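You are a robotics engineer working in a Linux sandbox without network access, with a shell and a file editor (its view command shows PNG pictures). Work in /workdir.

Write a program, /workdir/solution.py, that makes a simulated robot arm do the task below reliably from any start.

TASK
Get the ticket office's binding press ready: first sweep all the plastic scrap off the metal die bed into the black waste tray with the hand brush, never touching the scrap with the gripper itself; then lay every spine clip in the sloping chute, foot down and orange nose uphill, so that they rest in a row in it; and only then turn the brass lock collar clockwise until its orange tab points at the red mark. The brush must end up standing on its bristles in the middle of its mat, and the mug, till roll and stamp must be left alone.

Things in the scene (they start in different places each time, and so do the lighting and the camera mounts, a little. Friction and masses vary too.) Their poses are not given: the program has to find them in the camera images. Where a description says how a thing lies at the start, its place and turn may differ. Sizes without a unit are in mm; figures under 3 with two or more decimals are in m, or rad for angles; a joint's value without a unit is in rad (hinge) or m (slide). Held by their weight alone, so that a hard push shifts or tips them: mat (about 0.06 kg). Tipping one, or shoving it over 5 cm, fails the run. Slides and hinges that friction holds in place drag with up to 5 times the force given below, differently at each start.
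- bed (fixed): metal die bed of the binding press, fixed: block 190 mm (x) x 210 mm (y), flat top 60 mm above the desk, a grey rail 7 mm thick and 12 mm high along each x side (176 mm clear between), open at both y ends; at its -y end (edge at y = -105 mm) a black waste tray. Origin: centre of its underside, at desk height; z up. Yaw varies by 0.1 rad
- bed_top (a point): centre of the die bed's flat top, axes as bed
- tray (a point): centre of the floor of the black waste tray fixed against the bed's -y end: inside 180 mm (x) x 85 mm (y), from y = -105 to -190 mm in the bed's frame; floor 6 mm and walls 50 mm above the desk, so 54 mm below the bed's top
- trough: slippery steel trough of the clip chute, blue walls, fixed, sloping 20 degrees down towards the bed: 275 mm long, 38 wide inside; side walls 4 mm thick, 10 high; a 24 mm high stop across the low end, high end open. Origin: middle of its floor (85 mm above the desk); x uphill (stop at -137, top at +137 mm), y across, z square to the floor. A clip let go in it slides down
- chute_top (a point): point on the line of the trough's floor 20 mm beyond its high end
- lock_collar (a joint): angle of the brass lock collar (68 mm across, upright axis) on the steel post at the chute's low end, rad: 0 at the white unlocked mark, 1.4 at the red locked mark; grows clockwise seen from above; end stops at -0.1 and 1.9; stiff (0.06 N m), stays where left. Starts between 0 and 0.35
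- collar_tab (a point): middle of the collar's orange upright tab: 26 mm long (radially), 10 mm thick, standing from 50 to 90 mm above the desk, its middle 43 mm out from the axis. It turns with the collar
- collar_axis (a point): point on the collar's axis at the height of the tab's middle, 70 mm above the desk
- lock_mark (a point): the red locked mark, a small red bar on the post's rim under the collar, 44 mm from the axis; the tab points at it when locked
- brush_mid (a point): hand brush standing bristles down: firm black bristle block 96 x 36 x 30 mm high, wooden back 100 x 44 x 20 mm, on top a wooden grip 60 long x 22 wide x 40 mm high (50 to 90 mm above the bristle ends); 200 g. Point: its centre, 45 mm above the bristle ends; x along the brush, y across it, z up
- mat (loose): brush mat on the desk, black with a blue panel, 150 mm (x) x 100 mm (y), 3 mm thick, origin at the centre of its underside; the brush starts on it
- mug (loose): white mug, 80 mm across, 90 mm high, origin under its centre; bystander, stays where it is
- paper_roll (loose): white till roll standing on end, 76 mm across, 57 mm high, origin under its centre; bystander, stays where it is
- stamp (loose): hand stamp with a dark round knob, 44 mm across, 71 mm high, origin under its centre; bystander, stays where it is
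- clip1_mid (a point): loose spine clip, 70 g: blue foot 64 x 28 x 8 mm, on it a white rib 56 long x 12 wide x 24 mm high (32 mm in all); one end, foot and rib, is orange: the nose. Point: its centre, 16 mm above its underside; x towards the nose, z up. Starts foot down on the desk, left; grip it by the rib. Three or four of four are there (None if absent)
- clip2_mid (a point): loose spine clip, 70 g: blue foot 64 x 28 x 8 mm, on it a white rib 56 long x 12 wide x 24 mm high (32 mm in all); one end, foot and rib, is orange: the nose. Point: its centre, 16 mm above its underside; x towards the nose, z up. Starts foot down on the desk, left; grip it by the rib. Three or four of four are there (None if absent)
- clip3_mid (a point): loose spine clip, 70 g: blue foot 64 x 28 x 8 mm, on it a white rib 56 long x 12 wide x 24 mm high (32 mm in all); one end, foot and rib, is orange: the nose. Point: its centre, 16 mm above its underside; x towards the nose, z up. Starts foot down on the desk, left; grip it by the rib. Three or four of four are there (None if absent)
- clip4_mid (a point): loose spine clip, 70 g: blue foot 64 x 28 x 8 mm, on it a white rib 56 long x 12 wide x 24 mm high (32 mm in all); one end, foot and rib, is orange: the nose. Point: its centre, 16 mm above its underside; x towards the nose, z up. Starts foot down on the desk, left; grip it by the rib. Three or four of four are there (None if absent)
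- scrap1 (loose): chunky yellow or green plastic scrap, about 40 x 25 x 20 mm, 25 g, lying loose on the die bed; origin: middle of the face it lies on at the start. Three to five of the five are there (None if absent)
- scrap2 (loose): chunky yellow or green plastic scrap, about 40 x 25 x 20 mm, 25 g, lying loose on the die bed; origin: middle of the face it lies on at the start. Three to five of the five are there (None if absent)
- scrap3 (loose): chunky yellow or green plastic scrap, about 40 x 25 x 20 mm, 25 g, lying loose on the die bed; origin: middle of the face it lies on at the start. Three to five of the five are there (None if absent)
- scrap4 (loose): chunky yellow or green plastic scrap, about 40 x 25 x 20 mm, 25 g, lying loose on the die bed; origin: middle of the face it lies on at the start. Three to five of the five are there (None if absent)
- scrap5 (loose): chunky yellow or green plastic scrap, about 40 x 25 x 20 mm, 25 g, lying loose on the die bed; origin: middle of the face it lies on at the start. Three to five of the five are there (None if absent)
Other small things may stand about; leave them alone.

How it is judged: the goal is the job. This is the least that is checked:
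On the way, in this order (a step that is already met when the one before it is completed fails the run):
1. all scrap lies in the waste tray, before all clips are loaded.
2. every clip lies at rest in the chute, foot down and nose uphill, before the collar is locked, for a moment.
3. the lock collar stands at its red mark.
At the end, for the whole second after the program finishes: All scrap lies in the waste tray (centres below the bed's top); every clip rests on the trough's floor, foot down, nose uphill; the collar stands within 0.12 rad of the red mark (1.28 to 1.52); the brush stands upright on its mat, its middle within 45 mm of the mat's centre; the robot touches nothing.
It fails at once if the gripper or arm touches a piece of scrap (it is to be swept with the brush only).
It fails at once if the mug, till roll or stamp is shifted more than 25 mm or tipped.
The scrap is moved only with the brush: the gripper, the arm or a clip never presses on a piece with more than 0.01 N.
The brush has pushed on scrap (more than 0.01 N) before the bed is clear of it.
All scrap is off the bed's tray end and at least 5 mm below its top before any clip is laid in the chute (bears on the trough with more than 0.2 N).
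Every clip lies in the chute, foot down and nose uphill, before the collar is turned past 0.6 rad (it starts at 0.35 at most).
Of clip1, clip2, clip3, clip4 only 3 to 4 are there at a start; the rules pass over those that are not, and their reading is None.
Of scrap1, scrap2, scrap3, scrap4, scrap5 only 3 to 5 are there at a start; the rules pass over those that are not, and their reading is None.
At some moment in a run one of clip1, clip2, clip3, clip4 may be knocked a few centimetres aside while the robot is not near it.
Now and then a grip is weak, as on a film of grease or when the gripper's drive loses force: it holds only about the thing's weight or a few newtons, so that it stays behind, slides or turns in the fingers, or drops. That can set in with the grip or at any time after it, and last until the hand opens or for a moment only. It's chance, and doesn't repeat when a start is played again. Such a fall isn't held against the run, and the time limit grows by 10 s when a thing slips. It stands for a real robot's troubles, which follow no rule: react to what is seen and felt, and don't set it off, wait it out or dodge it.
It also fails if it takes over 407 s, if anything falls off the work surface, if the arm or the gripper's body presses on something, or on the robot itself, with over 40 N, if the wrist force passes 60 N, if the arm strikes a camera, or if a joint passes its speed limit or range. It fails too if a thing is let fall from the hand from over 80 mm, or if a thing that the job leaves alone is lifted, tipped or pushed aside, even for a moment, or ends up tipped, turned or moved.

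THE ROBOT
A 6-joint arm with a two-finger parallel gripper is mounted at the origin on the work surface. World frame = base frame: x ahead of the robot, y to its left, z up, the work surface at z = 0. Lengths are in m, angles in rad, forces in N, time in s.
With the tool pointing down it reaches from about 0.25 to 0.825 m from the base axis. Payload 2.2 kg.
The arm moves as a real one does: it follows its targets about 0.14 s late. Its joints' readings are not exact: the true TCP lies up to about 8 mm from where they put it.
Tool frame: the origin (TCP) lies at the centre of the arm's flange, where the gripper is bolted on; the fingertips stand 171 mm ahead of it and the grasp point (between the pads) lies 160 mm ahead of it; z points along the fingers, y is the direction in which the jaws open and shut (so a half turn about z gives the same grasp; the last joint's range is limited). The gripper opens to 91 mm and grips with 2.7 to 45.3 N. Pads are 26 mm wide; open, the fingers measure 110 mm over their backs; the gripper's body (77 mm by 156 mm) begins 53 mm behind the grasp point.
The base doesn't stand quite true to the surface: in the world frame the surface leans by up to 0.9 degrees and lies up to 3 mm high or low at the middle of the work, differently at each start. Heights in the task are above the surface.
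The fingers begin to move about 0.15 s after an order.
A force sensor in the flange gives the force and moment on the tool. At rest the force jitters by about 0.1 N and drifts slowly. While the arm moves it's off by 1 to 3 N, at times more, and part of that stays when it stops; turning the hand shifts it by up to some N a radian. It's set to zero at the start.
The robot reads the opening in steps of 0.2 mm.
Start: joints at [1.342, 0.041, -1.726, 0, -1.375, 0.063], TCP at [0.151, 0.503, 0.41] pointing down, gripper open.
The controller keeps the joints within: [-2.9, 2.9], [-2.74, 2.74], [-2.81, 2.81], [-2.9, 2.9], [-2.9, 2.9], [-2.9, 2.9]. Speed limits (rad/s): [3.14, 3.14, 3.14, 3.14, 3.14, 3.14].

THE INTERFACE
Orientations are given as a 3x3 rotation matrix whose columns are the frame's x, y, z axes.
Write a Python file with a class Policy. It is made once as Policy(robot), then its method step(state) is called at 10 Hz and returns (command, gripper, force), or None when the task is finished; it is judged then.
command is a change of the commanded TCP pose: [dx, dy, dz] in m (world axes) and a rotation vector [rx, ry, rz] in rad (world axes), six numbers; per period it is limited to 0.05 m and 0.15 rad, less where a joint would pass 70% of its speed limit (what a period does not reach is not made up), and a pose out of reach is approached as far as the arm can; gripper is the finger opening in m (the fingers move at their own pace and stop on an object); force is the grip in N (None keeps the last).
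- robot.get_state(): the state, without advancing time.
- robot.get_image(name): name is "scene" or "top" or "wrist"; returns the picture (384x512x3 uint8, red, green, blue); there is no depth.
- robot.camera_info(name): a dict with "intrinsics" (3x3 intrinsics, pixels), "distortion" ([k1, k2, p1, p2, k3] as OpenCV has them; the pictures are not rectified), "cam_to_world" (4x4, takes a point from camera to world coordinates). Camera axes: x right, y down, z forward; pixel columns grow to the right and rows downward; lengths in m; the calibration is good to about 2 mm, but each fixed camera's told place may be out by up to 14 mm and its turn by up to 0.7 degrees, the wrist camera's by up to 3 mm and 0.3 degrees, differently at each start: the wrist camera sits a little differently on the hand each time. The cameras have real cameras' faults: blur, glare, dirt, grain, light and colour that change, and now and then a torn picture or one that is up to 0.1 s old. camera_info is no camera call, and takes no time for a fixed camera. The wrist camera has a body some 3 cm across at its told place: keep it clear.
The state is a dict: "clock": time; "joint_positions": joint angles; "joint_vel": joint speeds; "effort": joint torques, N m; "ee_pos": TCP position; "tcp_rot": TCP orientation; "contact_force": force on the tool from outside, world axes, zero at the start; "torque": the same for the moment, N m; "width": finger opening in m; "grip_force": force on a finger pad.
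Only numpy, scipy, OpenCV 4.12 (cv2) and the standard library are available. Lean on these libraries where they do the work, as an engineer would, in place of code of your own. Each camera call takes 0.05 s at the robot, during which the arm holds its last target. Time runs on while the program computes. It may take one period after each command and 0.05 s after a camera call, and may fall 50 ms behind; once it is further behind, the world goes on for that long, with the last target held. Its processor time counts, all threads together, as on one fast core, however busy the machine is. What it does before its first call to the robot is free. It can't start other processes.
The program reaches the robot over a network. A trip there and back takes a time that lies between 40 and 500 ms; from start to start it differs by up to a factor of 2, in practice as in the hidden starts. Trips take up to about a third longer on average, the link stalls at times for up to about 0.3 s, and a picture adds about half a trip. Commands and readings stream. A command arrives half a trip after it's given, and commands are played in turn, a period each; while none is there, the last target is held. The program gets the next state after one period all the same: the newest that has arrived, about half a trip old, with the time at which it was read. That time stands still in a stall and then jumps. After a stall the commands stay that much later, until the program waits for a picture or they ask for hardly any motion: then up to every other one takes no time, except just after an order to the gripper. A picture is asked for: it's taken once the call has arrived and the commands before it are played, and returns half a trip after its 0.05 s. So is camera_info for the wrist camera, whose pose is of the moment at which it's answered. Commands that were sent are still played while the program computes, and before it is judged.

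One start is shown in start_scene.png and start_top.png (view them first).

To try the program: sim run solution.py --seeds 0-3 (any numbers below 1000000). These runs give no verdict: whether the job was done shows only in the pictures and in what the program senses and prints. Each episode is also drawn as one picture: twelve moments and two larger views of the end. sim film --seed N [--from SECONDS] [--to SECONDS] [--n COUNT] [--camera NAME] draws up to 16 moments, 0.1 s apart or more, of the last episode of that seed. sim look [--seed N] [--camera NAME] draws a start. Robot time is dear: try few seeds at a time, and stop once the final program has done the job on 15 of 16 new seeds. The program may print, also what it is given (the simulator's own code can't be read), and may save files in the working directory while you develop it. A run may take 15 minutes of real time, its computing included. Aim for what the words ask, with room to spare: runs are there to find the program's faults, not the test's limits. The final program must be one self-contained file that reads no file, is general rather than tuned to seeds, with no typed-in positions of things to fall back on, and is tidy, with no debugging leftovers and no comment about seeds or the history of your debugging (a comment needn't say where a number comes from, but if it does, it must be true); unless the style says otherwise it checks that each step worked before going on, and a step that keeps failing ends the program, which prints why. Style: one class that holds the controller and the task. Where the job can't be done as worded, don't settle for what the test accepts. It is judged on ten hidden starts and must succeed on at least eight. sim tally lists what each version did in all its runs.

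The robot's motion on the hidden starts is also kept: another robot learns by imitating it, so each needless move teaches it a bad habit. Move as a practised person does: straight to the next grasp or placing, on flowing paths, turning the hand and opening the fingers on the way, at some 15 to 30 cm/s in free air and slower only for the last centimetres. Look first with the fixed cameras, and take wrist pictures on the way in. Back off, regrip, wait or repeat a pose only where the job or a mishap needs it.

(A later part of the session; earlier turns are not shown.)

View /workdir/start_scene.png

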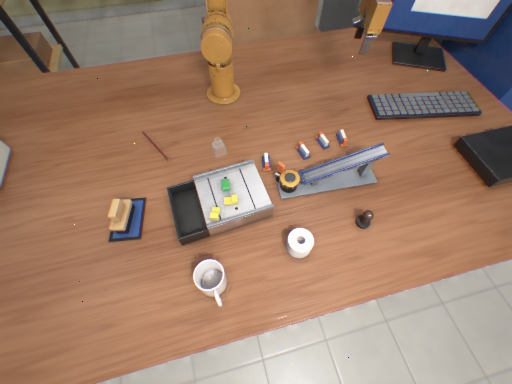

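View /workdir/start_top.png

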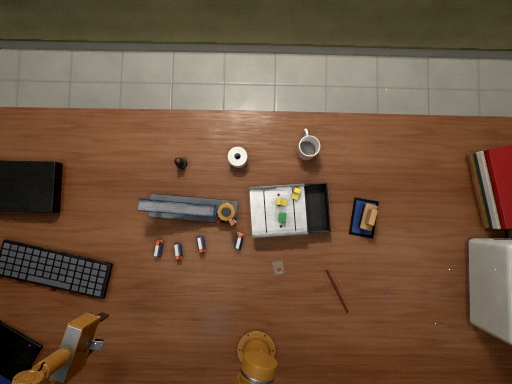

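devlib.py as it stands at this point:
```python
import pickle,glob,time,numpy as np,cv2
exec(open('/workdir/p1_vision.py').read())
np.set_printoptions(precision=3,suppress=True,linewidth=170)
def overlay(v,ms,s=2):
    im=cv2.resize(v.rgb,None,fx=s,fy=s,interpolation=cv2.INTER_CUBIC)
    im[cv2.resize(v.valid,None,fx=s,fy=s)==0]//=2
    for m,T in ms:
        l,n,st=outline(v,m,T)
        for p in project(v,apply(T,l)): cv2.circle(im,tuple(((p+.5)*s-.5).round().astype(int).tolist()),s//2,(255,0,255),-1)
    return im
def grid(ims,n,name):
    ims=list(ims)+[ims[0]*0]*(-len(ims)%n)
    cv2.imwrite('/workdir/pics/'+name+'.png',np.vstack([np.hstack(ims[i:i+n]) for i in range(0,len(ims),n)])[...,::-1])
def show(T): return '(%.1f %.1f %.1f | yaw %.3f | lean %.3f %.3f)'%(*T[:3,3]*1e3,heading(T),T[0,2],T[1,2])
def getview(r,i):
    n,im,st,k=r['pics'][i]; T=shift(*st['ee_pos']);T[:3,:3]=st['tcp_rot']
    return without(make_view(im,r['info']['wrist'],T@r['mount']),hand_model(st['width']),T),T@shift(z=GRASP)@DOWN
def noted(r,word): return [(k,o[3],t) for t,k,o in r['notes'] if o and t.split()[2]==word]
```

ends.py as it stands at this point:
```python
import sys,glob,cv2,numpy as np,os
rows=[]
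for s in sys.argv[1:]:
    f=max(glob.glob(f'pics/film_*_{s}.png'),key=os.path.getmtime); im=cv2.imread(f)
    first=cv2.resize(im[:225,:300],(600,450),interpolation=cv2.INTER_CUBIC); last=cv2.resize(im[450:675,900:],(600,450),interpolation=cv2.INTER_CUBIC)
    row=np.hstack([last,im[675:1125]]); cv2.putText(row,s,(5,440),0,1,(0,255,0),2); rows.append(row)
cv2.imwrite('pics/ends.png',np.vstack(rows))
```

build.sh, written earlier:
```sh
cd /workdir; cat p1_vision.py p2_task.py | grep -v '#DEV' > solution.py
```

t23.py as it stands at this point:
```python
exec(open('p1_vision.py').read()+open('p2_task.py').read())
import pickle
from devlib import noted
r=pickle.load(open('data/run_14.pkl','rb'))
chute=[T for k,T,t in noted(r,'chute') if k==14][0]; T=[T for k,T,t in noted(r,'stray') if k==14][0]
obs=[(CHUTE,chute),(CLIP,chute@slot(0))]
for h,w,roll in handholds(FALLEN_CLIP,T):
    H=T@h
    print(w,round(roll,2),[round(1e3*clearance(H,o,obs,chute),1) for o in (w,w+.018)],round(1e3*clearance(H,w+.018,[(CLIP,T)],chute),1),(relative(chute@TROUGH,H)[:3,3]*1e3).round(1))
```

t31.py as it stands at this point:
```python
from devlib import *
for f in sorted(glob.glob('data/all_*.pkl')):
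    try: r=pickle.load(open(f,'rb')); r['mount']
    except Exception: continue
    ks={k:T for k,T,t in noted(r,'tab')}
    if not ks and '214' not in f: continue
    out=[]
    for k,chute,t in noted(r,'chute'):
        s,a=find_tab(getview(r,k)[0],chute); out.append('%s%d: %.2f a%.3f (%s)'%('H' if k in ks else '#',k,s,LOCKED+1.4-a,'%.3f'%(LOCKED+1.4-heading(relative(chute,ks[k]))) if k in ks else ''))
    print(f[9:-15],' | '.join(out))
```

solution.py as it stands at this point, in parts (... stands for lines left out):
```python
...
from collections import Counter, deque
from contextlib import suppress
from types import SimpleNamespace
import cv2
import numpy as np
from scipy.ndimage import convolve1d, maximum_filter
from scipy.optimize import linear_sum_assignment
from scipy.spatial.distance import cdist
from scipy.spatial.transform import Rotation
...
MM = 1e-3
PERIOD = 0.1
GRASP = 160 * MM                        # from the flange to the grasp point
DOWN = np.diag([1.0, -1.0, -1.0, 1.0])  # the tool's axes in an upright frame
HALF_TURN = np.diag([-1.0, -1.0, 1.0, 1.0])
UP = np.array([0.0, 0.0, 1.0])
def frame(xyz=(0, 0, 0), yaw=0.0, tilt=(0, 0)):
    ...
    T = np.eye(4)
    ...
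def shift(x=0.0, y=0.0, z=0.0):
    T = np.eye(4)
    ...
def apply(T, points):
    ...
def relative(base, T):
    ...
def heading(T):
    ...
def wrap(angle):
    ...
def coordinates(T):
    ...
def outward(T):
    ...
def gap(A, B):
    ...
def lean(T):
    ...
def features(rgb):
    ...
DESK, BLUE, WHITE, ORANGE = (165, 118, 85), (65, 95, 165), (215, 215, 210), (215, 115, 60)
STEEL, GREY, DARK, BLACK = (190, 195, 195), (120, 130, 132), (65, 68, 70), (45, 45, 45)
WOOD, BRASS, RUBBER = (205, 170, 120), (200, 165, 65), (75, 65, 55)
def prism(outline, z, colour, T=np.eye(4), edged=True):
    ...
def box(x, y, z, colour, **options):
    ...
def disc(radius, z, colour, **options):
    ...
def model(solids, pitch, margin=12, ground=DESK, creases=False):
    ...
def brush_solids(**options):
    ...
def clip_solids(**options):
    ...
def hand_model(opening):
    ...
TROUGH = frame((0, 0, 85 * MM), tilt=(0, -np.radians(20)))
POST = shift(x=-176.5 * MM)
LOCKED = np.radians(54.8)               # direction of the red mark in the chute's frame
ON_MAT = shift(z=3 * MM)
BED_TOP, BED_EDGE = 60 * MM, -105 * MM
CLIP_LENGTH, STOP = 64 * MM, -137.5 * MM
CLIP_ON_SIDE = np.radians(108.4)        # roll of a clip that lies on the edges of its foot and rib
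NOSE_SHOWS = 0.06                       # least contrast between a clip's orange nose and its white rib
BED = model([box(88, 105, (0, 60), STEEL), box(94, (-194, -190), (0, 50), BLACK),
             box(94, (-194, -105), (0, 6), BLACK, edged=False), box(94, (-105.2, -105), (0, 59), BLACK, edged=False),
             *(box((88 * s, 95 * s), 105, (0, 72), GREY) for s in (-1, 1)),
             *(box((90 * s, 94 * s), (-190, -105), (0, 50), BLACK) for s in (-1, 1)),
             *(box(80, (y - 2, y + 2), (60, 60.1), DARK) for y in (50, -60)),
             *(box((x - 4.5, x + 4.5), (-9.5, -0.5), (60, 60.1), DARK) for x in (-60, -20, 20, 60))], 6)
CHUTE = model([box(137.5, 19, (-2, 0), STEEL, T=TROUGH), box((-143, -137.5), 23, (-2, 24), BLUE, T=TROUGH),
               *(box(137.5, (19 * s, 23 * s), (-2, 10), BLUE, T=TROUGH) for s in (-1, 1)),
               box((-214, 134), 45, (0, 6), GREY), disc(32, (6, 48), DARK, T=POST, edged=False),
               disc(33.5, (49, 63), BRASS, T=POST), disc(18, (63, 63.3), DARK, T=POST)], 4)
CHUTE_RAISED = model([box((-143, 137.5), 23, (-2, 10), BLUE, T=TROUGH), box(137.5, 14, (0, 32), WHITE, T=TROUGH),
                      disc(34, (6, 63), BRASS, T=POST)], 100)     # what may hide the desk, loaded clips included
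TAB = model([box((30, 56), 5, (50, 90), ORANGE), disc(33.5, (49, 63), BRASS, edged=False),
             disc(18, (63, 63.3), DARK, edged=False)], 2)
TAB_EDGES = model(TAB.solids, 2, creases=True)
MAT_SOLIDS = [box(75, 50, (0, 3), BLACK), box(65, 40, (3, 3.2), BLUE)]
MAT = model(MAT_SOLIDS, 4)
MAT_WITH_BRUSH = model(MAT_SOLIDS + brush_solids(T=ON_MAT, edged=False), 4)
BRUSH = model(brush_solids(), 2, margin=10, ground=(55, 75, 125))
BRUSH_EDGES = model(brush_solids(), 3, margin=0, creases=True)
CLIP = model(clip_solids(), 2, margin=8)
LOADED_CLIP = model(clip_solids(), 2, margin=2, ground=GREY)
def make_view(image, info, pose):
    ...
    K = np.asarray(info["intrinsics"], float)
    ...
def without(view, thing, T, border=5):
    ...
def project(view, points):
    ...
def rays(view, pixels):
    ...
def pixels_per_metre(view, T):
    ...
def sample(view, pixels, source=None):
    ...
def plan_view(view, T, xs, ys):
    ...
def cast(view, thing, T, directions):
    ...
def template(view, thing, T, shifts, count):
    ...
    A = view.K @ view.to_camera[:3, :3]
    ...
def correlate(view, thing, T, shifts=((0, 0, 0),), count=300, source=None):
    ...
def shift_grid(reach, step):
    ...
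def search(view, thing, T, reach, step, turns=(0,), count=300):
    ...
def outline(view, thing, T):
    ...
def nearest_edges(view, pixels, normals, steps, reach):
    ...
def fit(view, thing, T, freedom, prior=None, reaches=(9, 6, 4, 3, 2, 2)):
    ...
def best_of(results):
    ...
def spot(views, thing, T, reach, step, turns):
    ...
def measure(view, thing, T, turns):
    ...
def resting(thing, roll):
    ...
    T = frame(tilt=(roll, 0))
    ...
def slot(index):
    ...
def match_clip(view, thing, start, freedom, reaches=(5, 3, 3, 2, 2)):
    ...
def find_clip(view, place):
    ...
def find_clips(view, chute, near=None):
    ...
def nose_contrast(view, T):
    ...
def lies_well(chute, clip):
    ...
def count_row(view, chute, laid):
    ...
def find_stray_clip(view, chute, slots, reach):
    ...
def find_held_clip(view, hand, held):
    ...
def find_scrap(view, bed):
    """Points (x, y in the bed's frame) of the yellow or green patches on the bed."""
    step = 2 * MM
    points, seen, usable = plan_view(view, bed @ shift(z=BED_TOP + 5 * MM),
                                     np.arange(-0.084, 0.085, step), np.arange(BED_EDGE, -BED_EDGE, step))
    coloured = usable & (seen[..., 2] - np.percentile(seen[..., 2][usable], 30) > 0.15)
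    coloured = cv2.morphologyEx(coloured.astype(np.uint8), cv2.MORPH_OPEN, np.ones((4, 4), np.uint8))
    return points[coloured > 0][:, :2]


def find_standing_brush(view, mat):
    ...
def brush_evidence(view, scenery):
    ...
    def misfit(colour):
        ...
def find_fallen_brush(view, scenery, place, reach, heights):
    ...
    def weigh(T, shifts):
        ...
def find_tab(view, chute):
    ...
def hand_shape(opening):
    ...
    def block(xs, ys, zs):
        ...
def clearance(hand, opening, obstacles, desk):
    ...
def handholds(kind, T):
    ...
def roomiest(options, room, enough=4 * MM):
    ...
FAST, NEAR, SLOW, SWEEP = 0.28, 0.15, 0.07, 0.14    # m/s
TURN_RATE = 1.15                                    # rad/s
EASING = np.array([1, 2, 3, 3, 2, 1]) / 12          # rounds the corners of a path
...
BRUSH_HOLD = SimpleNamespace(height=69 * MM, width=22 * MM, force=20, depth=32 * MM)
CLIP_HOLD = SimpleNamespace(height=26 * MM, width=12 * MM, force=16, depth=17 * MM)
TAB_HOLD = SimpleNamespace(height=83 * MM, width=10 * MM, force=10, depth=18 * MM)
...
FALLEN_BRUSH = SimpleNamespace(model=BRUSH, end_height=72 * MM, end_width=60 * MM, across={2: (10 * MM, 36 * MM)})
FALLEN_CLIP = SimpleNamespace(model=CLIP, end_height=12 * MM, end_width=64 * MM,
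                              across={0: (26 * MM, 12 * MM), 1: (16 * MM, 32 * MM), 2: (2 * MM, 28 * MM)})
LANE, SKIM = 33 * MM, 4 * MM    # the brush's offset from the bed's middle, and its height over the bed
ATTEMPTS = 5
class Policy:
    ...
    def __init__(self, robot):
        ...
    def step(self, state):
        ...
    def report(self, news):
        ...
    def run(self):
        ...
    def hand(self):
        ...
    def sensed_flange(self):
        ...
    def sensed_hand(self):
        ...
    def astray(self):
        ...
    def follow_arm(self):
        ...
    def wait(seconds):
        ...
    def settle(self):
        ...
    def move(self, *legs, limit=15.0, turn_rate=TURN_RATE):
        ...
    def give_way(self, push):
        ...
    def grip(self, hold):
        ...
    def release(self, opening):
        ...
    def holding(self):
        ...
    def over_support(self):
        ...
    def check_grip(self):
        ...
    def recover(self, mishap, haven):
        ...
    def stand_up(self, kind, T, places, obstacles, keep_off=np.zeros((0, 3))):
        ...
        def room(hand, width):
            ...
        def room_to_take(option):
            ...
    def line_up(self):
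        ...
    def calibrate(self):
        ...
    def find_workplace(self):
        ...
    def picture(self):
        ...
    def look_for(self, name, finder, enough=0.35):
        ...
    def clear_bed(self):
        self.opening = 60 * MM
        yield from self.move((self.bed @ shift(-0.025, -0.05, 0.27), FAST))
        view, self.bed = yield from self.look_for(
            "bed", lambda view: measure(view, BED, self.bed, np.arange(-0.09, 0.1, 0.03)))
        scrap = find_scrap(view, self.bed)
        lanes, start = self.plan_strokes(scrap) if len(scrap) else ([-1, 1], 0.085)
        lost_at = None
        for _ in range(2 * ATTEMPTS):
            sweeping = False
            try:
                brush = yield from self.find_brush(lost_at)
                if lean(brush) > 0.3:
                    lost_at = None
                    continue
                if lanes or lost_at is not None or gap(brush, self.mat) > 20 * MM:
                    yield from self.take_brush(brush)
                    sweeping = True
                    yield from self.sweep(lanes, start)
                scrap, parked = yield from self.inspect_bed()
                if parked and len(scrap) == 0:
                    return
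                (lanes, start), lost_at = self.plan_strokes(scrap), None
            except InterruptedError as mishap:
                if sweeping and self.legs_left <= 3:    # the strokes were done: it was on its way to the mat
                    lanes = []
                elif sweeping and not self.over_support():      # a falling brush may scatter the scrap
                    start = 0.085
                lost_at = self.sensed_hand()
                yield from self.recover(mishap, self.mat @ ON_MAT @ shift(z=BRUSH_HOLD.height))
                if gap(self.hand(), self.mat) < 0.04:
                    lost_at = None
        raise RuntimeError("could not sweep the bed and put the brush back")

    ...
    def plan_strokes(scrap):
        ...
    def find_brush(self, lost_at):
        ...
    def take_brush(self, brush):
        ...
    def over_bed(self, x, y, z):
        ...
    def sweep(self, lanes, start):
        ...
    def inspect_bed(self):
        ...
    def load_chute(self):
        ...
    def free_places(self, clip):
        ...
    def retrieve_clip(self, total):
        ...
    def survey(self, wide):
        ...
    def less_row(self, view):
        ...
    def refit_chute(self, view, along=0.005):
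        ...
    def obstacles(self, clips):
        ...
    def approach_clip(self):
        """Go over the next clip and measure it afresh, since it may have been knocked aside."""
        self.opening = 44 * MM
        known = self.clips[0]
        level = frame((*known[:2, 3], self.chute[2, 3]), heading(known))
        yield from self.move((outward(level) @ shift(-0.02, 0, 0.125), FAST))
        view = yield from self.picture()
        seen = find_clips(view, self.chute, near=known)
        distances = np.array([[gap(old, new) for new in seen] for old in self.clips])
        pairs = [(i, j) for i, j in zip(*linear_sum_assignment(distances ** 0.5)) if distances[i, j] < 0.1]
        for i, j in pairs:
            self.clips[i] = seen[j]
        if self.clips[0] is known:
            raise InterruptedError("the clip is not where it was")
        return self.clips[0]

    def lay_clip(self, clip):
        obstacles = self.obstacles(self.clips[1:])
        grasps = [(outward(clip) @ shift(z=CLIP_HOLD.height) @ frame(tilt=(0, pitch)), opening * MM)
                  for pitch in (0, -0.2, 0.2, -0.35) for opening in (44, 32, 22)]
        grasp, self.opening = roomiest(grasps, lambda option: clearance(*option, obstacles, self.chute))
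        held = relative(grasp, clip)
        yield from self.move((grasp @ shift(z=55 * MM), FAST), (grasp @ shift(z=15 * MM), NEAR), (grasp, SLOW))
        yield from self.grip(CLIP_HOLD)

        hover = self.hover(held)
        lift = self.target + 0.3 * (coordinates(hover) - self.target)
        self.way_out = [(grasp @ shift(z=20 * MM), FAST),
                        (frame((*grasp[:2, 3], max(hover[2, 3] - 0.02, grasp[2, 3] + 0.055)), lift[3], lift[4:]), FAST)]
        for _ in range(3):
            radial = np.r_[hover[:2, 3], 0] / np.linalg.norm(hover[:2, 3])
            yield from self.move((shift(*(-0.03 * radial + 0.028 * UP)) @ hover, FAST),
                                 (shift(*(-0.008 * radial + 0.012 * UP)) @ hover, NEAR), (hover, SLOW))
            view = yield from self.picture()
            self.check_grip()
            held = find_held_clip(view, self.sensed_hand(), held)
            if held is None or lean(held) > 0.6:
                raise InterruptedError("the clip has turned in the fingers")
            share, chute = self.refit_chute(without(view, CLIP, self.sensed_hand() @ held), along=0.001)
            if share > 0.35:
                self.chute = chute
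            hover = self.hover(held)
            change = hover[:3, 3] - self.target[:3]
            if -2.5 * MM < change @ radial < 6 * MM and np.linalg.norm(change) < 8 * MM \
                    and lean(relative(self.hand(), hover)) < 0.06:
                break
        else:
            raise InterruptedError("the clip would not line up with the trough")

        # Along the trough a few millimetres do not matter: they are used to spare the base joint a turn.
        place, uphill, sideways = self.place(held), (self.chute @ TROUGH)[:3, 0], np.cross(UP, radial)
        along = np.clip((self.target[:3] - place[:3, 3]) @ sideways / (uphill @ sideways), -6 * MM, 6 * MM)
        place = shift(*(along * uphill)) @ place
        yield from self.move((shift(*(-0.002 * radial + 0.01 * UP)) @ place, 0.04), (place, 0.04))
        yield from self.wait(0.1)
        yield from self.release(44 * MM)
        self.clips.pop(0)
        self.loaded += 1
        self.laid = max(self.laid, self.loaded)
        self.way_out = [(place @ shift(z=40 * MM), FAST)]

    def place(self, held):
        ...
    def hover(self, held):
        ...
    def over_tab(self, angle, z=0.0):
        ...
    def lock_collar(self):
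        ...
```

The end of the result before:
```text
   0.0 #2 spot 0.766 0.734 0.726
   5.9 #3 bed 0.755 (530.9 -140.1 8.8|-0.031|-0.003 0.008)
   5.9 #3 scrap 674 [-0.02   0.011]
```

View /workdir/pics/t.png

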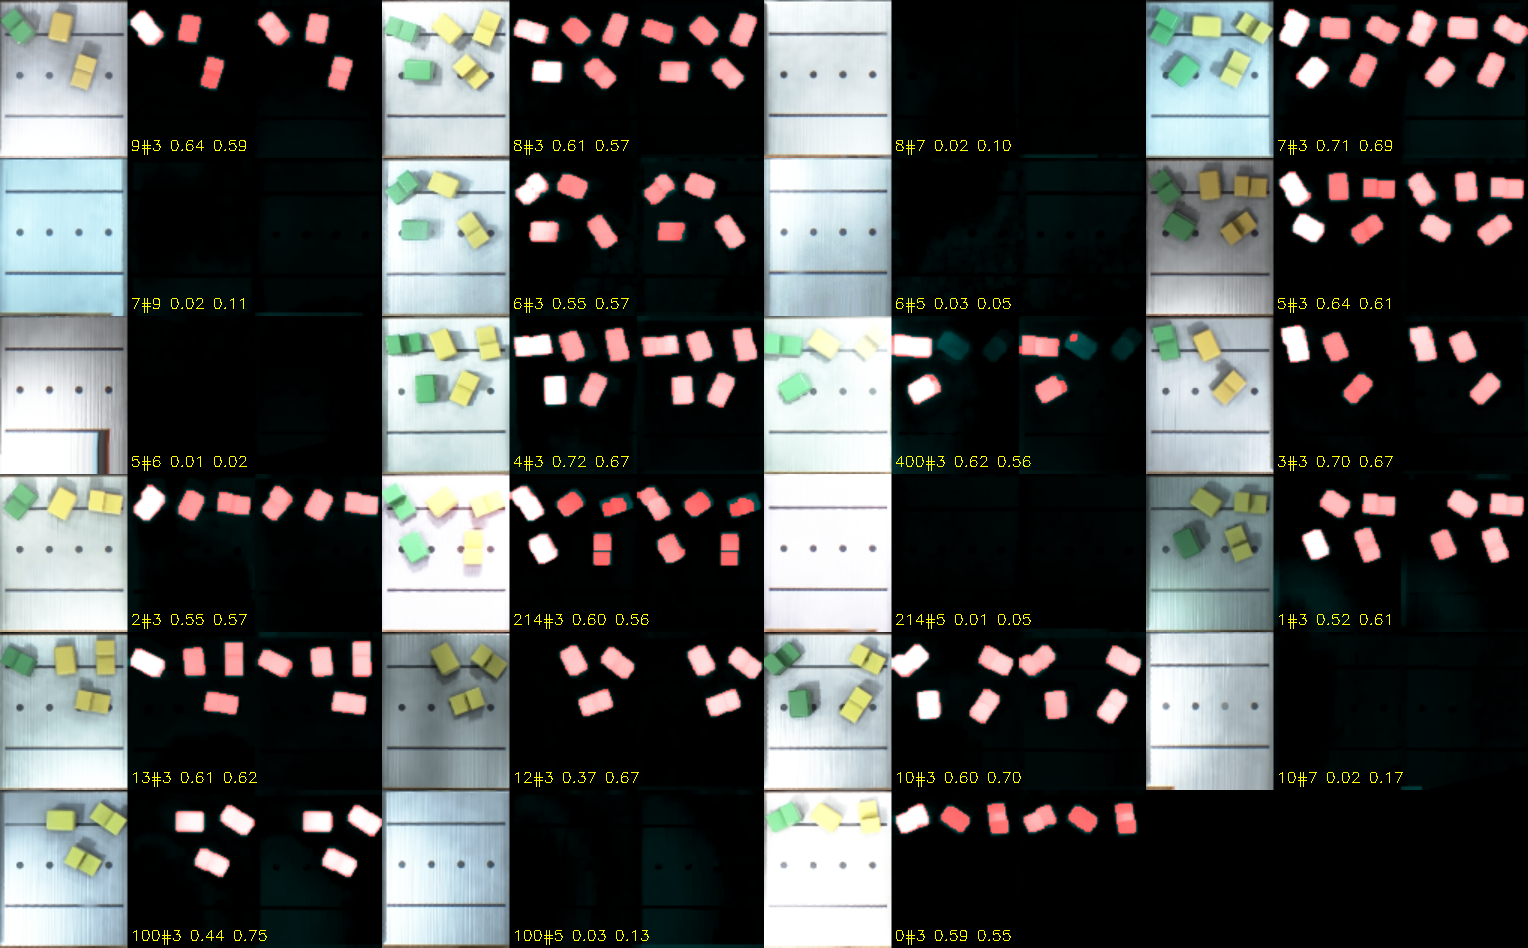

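```bash
cd /workdir; python3 - <<'E'
s=open('p1_vision.py').read()
s=s.replace("""    coloured = usable & (seen[..., 2] - np.percentile(seen[..., 2][usable], 30) > 0.15)
""","""    green = cv2.GaussianBlur(seen[..., 2] - np.percentile(seen[..., 2][usable], 30), (0, 0), 1) * usable
    # In glare a yellow piece is only a faint patch, which has to be told from the slow changes of the light.
    patch = cv2.morphologyEx(np.maximum(green, 0), cv2.MORPH_TOPHAT, np.ones((21, 21), np.uint8))
    coloured = (green > 0.15) | (patch > 0.055)
""")
open('p1_vision.py','w').write(s)
s=open('p2_task.py').read()
s=s.replace("""        lanes, start = self.plan_strokes(scrap) if len(scrap) else ([-1, 1], 0.085)
        lost_at = None
""","""        # The first pass covers the bed's whole width, from well behind its middle, in case a piece went unseen.
        lanes, start = [-1, 1], max(self.plan_strokes(scrap)[1], 0.06)
        lost_at, swept = None, False
""")
s=s.replace("""                    yield from self.sweep(lanes, start)
                scrap, parked = yield from self.inspect_bed()
                if parked and len(scrap) == 0:
                    return
""","""                    yield from self.sweep(lanes, start)
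                elif swept:     # only the brush was in doubt, and from close by it is seen to stand right
                    return
                scrap, parked = yield from self.inspect_bed()
                swept = len(scrap) == 0
                if swept and parked:
                    return
""")
old=s[s.index("        yield from self.move((outward(level) @ shift(-0.02, 0, 0.125), FAST))"):s.index("    def lay_clip(")]
new='''        for viewpoint in (shift(-0.02, 0, 0.125), shift(0.02, 0.05, 0.18)):
            yield from self.move((outward(level) @ viewpoint, FAST))
            view = yield from self.picture()
            seen = find_clips(view, self.chute, near=known)
            for clip in seen: self.note("near", clip, view, CLIP)  #DEV
            distances = np.array([[gap(old, new) for new in seen] for old in self.clips])
            pairs = {j: i for i, j in zip(*linear_sum_assignment(distances ** 0.5)) if distances[i, j] < 0.1}
            for j, i in pairs.items():
                self.clips[i] = seen[j]
            if self.clips[0] is not known:
                return self.clips[0]
        raise InterruptedError("the clip is not where it was")

'''
new=new.replace("""            pairs = {j: i for i, j in zip(*linear_sum_assignment(distances ** 0.5)) if distances[i, j] < 0.1}
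            for j, i in pairs.items():
                self.clips[i] = seen[j]
""","""            for i, j in zip(*linear_sum_assignment(distances ** 0.5)):
                if distances[i, j] < 0.1:
                    self.clips[i] = seen[j]
""")
s=s.replace(old,new)
open('p2_task.py','w').write(s)
E
cat > t33.py <<'E'
from devlib import *
ims=[]
for f in sorted(glob.glob('data/all_*.pkl'))[::-1]:
    try: r=pickle.load(open(f,'rb')); r['mount']
    except Exception: continue
    s=f[9:-15]
    for k,bed,t in noted(r,'bed'):
        v,_=getview(r,k); step=2*MM
        pts,seen,us=plan_view(v,bed@shift(z=BED_TOP+5*MM),np.arange(-.084,.085,step),np.arange(BED_EDGE,-BED_EDGE,step))
        rgb=sample(v,project(v,apply(bed@shift(z=BED_TOP+5*MM),pts)),v.rgb)[0]
        green = cv2.GaussianBlur(seen[..., 2] - np.percentile(seen[..., 2][us], 30), (0, 0), 1) * us
        patch = cv2.morphologyEx(np.maximum(green, 0), cv2.MORPH_TOPHAT, np.ones((21, 21), np.uint8))
        m=np.zeros_like(rgb); P=find_scrap(v,bed)
        for x,y in P: m[round((y-BED_EDGE)/step),round((x+.084)/step)]=255
        im=cv2.resize(np.hstack([rgb,m]),None,fx=1.5,fy=1.5); cv2.putText(im,'%s#%d %.3f'%(s,k,cv2.morphologyEx(patch,cv2.MORPH_OPEN,np.ones((4,4),np.uint8)).max()),(130,150),0,.5,(255,255,0),1); ims.append(im)
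    for k,mat,t in noted(r,'mat'): print(s,k,'%.2f'%find_standing_brush(getview(r,k)[0],mat)[0],end=' | ')
grid(ims,6,'t')
E
python3 t33.py; sh build.sh; sed -n '/def clear_bed/,/def plan_strokes/p' solution.py
```

View /workdir/pics/t.png

```text
9 4 0.83 | 8 4 0.76 | 8 4 0.77 | 7 4 0.87 | 7 5 0.81 | 7 8 0.92 | 7 4 0.87 | 6 4 0.81 | 5 4 0.91 | 5 5 0.99 | 4 4 0.93 | 3 4 0.88 | 2 4 0.89 | 214 4 0.95 | 1 4 0.84 | 13 4 0.82 | 12 4 0.82 | 10 4 0.94 | 10 6 0.98 | 10 4 0.94 | 100 4 0.98 | 0 4 0.78 |     def clear_bed(self):
        self.opening = 60 * MM
        yield from self.move((self.bed @ shift(-0.025, -0.05, 0.27), FAST))
        view, self.bed = yield from self.look_for(
            "bed", lambda view: measure(view, BED, self.bed, np.arange(-0.09, 0.1, 0.03)))
        scrap = find_scrap(view, self.bed)
        # The first pass covers the bed's whole width, from well behind its middle, in case a piece went unseen.
        lanes, start = [-1, 1], max(self.plan_strokes(scrap)[1], 0.06)
        lost_at, swept = None, False
        for _ in range(2 * ATTEMPTS):
            sweeping = False
            try:
                brush = yield from self.find_brush(lost_at)
                if lean(brush) > 0.3:
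                    lost_at = None
                    continue
                if lanes or lost_at is not None or gap(brush, self.mat) > 20 * MM:
                    yield from self.take_brush(brush)
                    sweeping = True
                    yield from self.sweep(lanes, start)
                elif swept:     # only the brush was in doubt, and from close by it is seen to stand right
                    return
                scrap, parked = yield from self.inspect_bed()
                swept = len(scrap) == 0
                if swept and parked:
                    return
                (lanes, start), lost_at = self.plan_strokes(scrap), None
            except InterruptedError as mishap:
                if sweeping and self.legs_left <= 3:    # the strokes were done: it was on its way to the mat
                    lanes = []
                elif sweeping and not self.over_support():      # a falling brush may scatter the scrap
                    start = 0.085
                lost_at = self.sensed_hand()
                yield from self.recover(mishap, self.mat @ ON_MAT @ shift(z=BRUSH_HOLD.height))
                if gap(self.hand(), self.mat) < 0.04:
                    lost_at = None
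        raise RuntimeError("could not sweep the bed and put the brush back")

    @staticmethod
    def plan_strokes(scrap):
```

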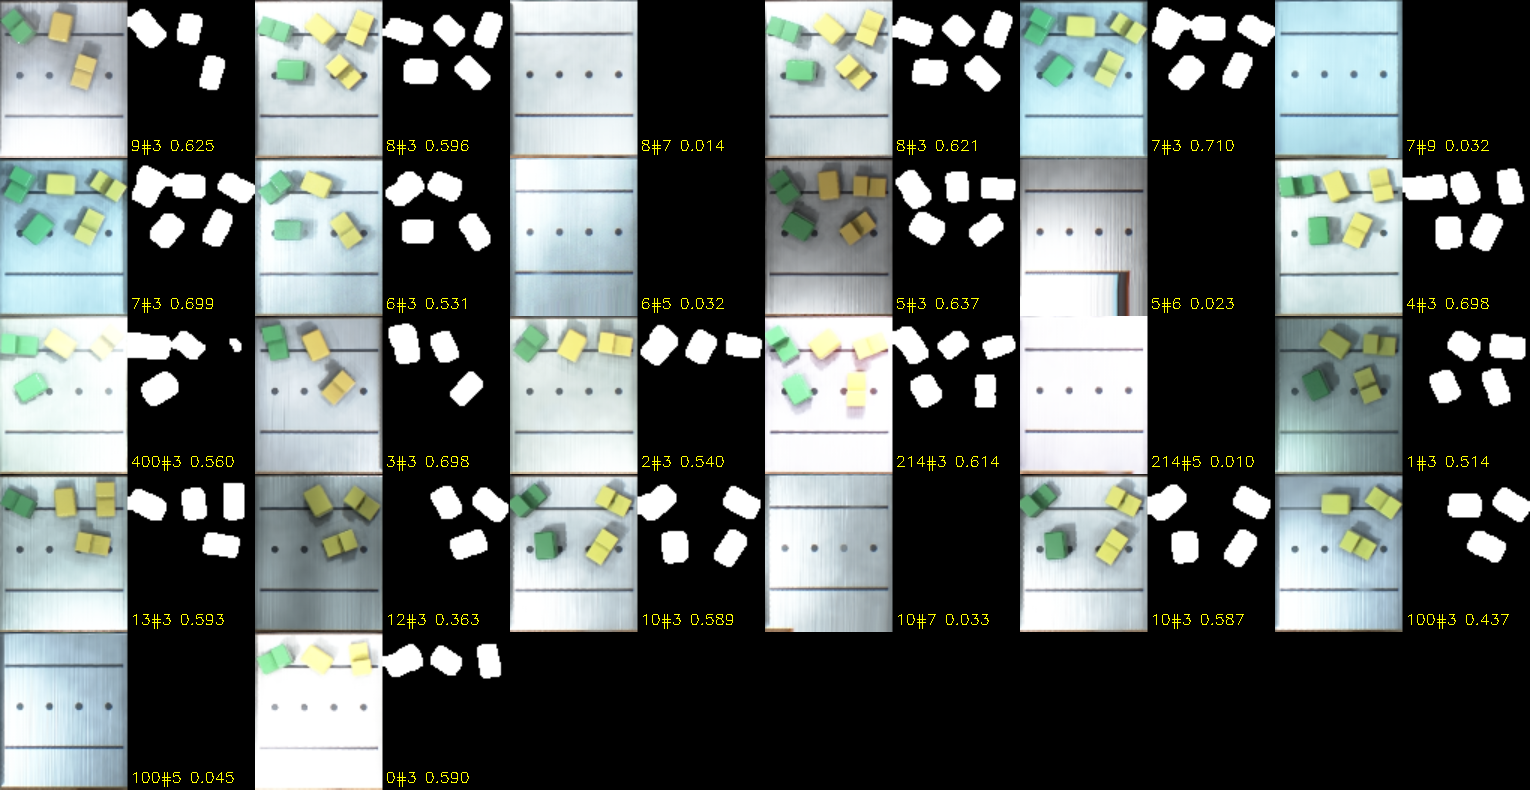

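```bash
cd /workdir; sed -i 's/(patch > 0.055)/(patch > 0.09)/' p1_vision.py; sh build.sh; awk 'length>120{print FILENAME": "FNR": "length}' solution.py; sim run solution.py --seeds 500-503 | grep -v drawn; python3 ends.py 500 501 502 503
```

View /workdir/pics/ends.png

```text
seed 500: ran (68.94 s, 1.65 s of it while the program computed)
  peaks (forces smoothed over 0.04 s; joint_speed as a share of its limit): {'wrist_N': 17.56, 'joint_speed': 0.48}
  printed:
    21.9 s: the bed is clear and the brush is back on its mat
    58.3 s: 3 clips lie in the chute
    67.4 s: the collar's tab is 0.00 rad from the red mark
seed 501: ran (82.98 s, 1.8 s of it while the program computed)
  peaks (forces smoothed over 0.04 s; joint_speed as a share of its limit): {'wrist_N': 21.85, 'joint_speed': 0.54}
  printed:
    23.4 s: the bed is clear and the brush is back on its mat
    71.9 s: 4 clips lie in the chute
    81.3 s: the collar's tab is 0.00 rad from the red mark
seed 502: ran (66.23 s, 1.37 s of it while the program computed)
  peaks (forces smoothed over 0.04 s; joint_speed as a share of its limit): {'wrist_N': 18.68, 'joint_speed': 0.49}
  printed:
    20.6 s: the bed is clear and the brush is back on its mat
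    56.2 s: 3 clips lie in the chute
    64.7 s: the collar's tab is 0.02 rad from the red mark
seed 503: ran (81.03 s, 1.3 s of it while the program computed)
  peaks (forces smoothed over 0.04 s; joint_speed as a share of its limit): {'wrist_N': 16.75, 'joint_speed': 0.54}
  printed:
    22.2 s: the bed is clear and the brush is back on its mat
    31.5 s: the grip went weak; trying again
    70.0 s: 3 clips lie in the chute
    79.4 s: the collar's tab is 0.00 rad from the red mark
4 run
```

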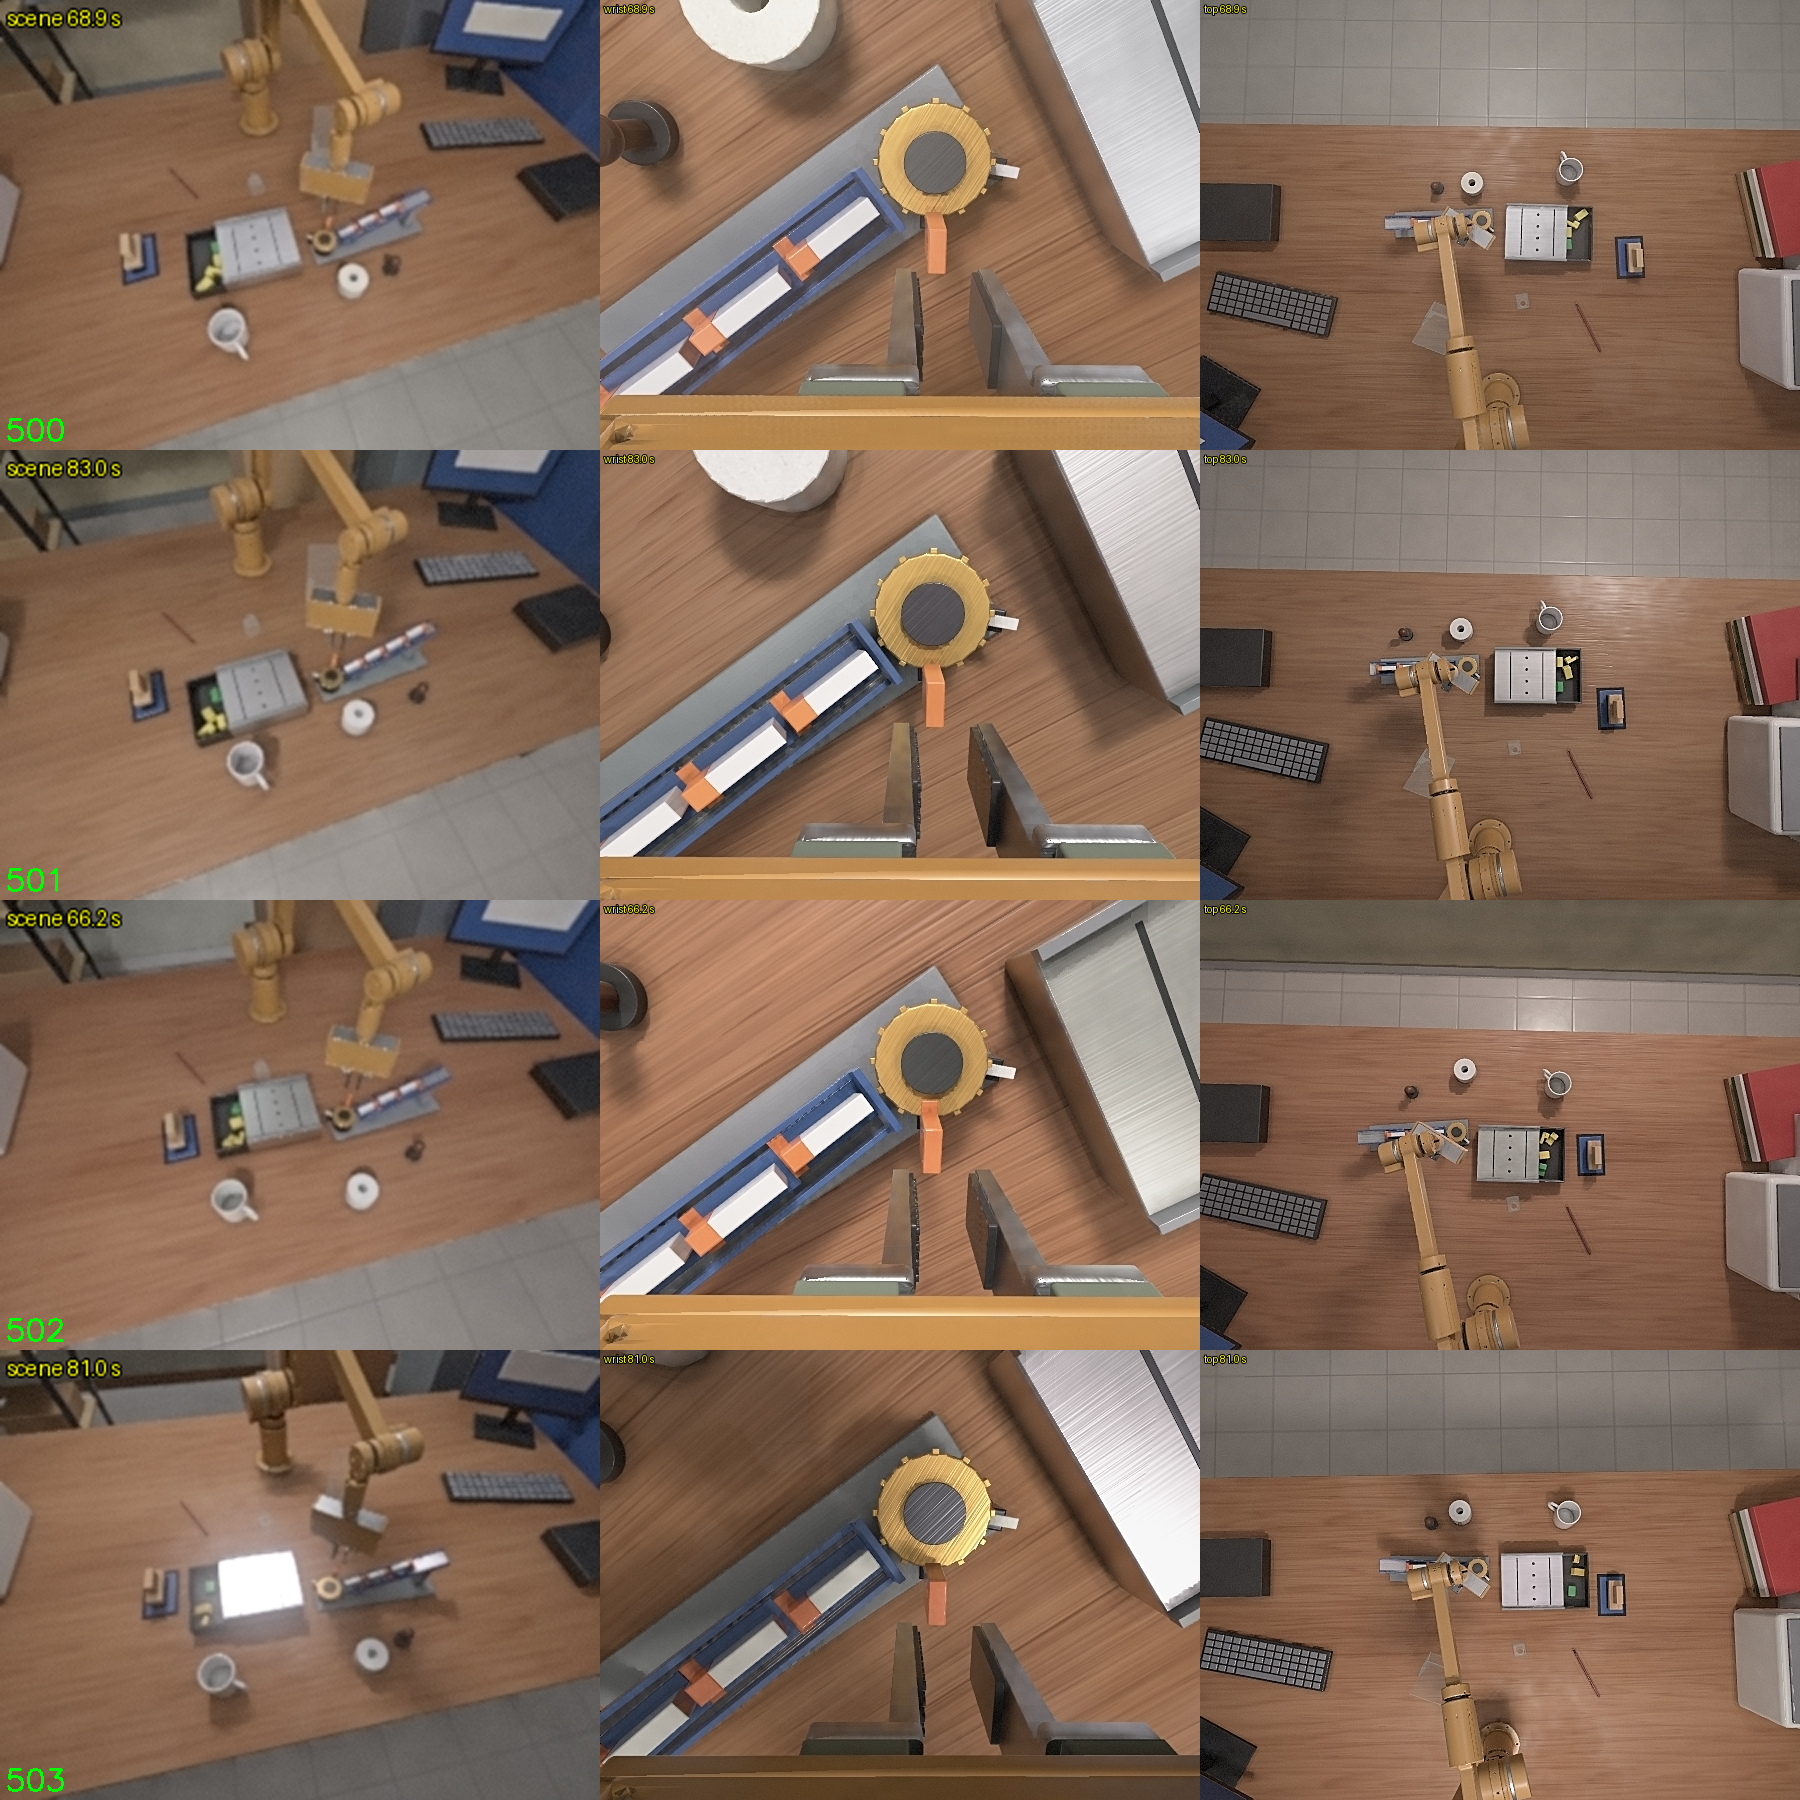

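```bash
cd /workdir; sim run solution.py --seeds 504-507 | grep -v drawn; python3 ends.py 504 505 506 507
```

View /workdir/pics/ends.png

```text
seed 504: ran (82.31 s, 2.14 s of it while the program computed)
  peaks (forces smoothed over 0.04 s; joint_speed as a share of its limit): {'wrist_N': 17.18, 'joint_speed': 0.49}
  printed:
    22.0 s: the bed is clear and the brush is back on its mat
    71.2 s: 4 clips lie in the chute
    80.7 s: the collar's tab is 0.01 rad from the red mark
seed 505: ran (80.46 s, 1.57 s of it while the program computed)
  peaks (forces smoothed over 0.04 s; joint_speed as a share of its limit): {'wrist_N': 21.47, 'joint_speed': 0.53}
  printed:
    22.3 s: the bed is clear and the brush is back on its mat
    69.6 s: 4 clips lie in the chute
    78.8 s: the collar's tab is 0.02 rad from the red mark
seed 506: ran (143.53 s, 10.1 s of it while the program computed)
  peaks (forces smoothed over 0.04 s; joint_speed as a share of its limit): {'wrist_N': 38.39, 'joint_speed': 0.3}
  printed:
    33.0 s: the fingers missed; trying again
    49.3 s: the fingers missed; trying again
    60.9 s: the hand met something; trying again
    78.6 s: the hand met something; trying again
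    125.9 s: the grip went weak; trying again
    142.0 s: stopped: could not sweep the bed and put the brush back
seed 507: ran (81.49 s, 1.46 s of it while the program computed)
  peaks (forces smoothed over 0.04 s; joint_speed as a share of its limit): {'wrist_N': 15.46, 'joint_speed': 0.52}
  printed:
    22.4 s: the bed is clear and the brush is back on its mat
    70.4 s: 4 clips lie in the chute
    79.9 s: the collar's tab is 0.03 rad from the red mark
4 run
```

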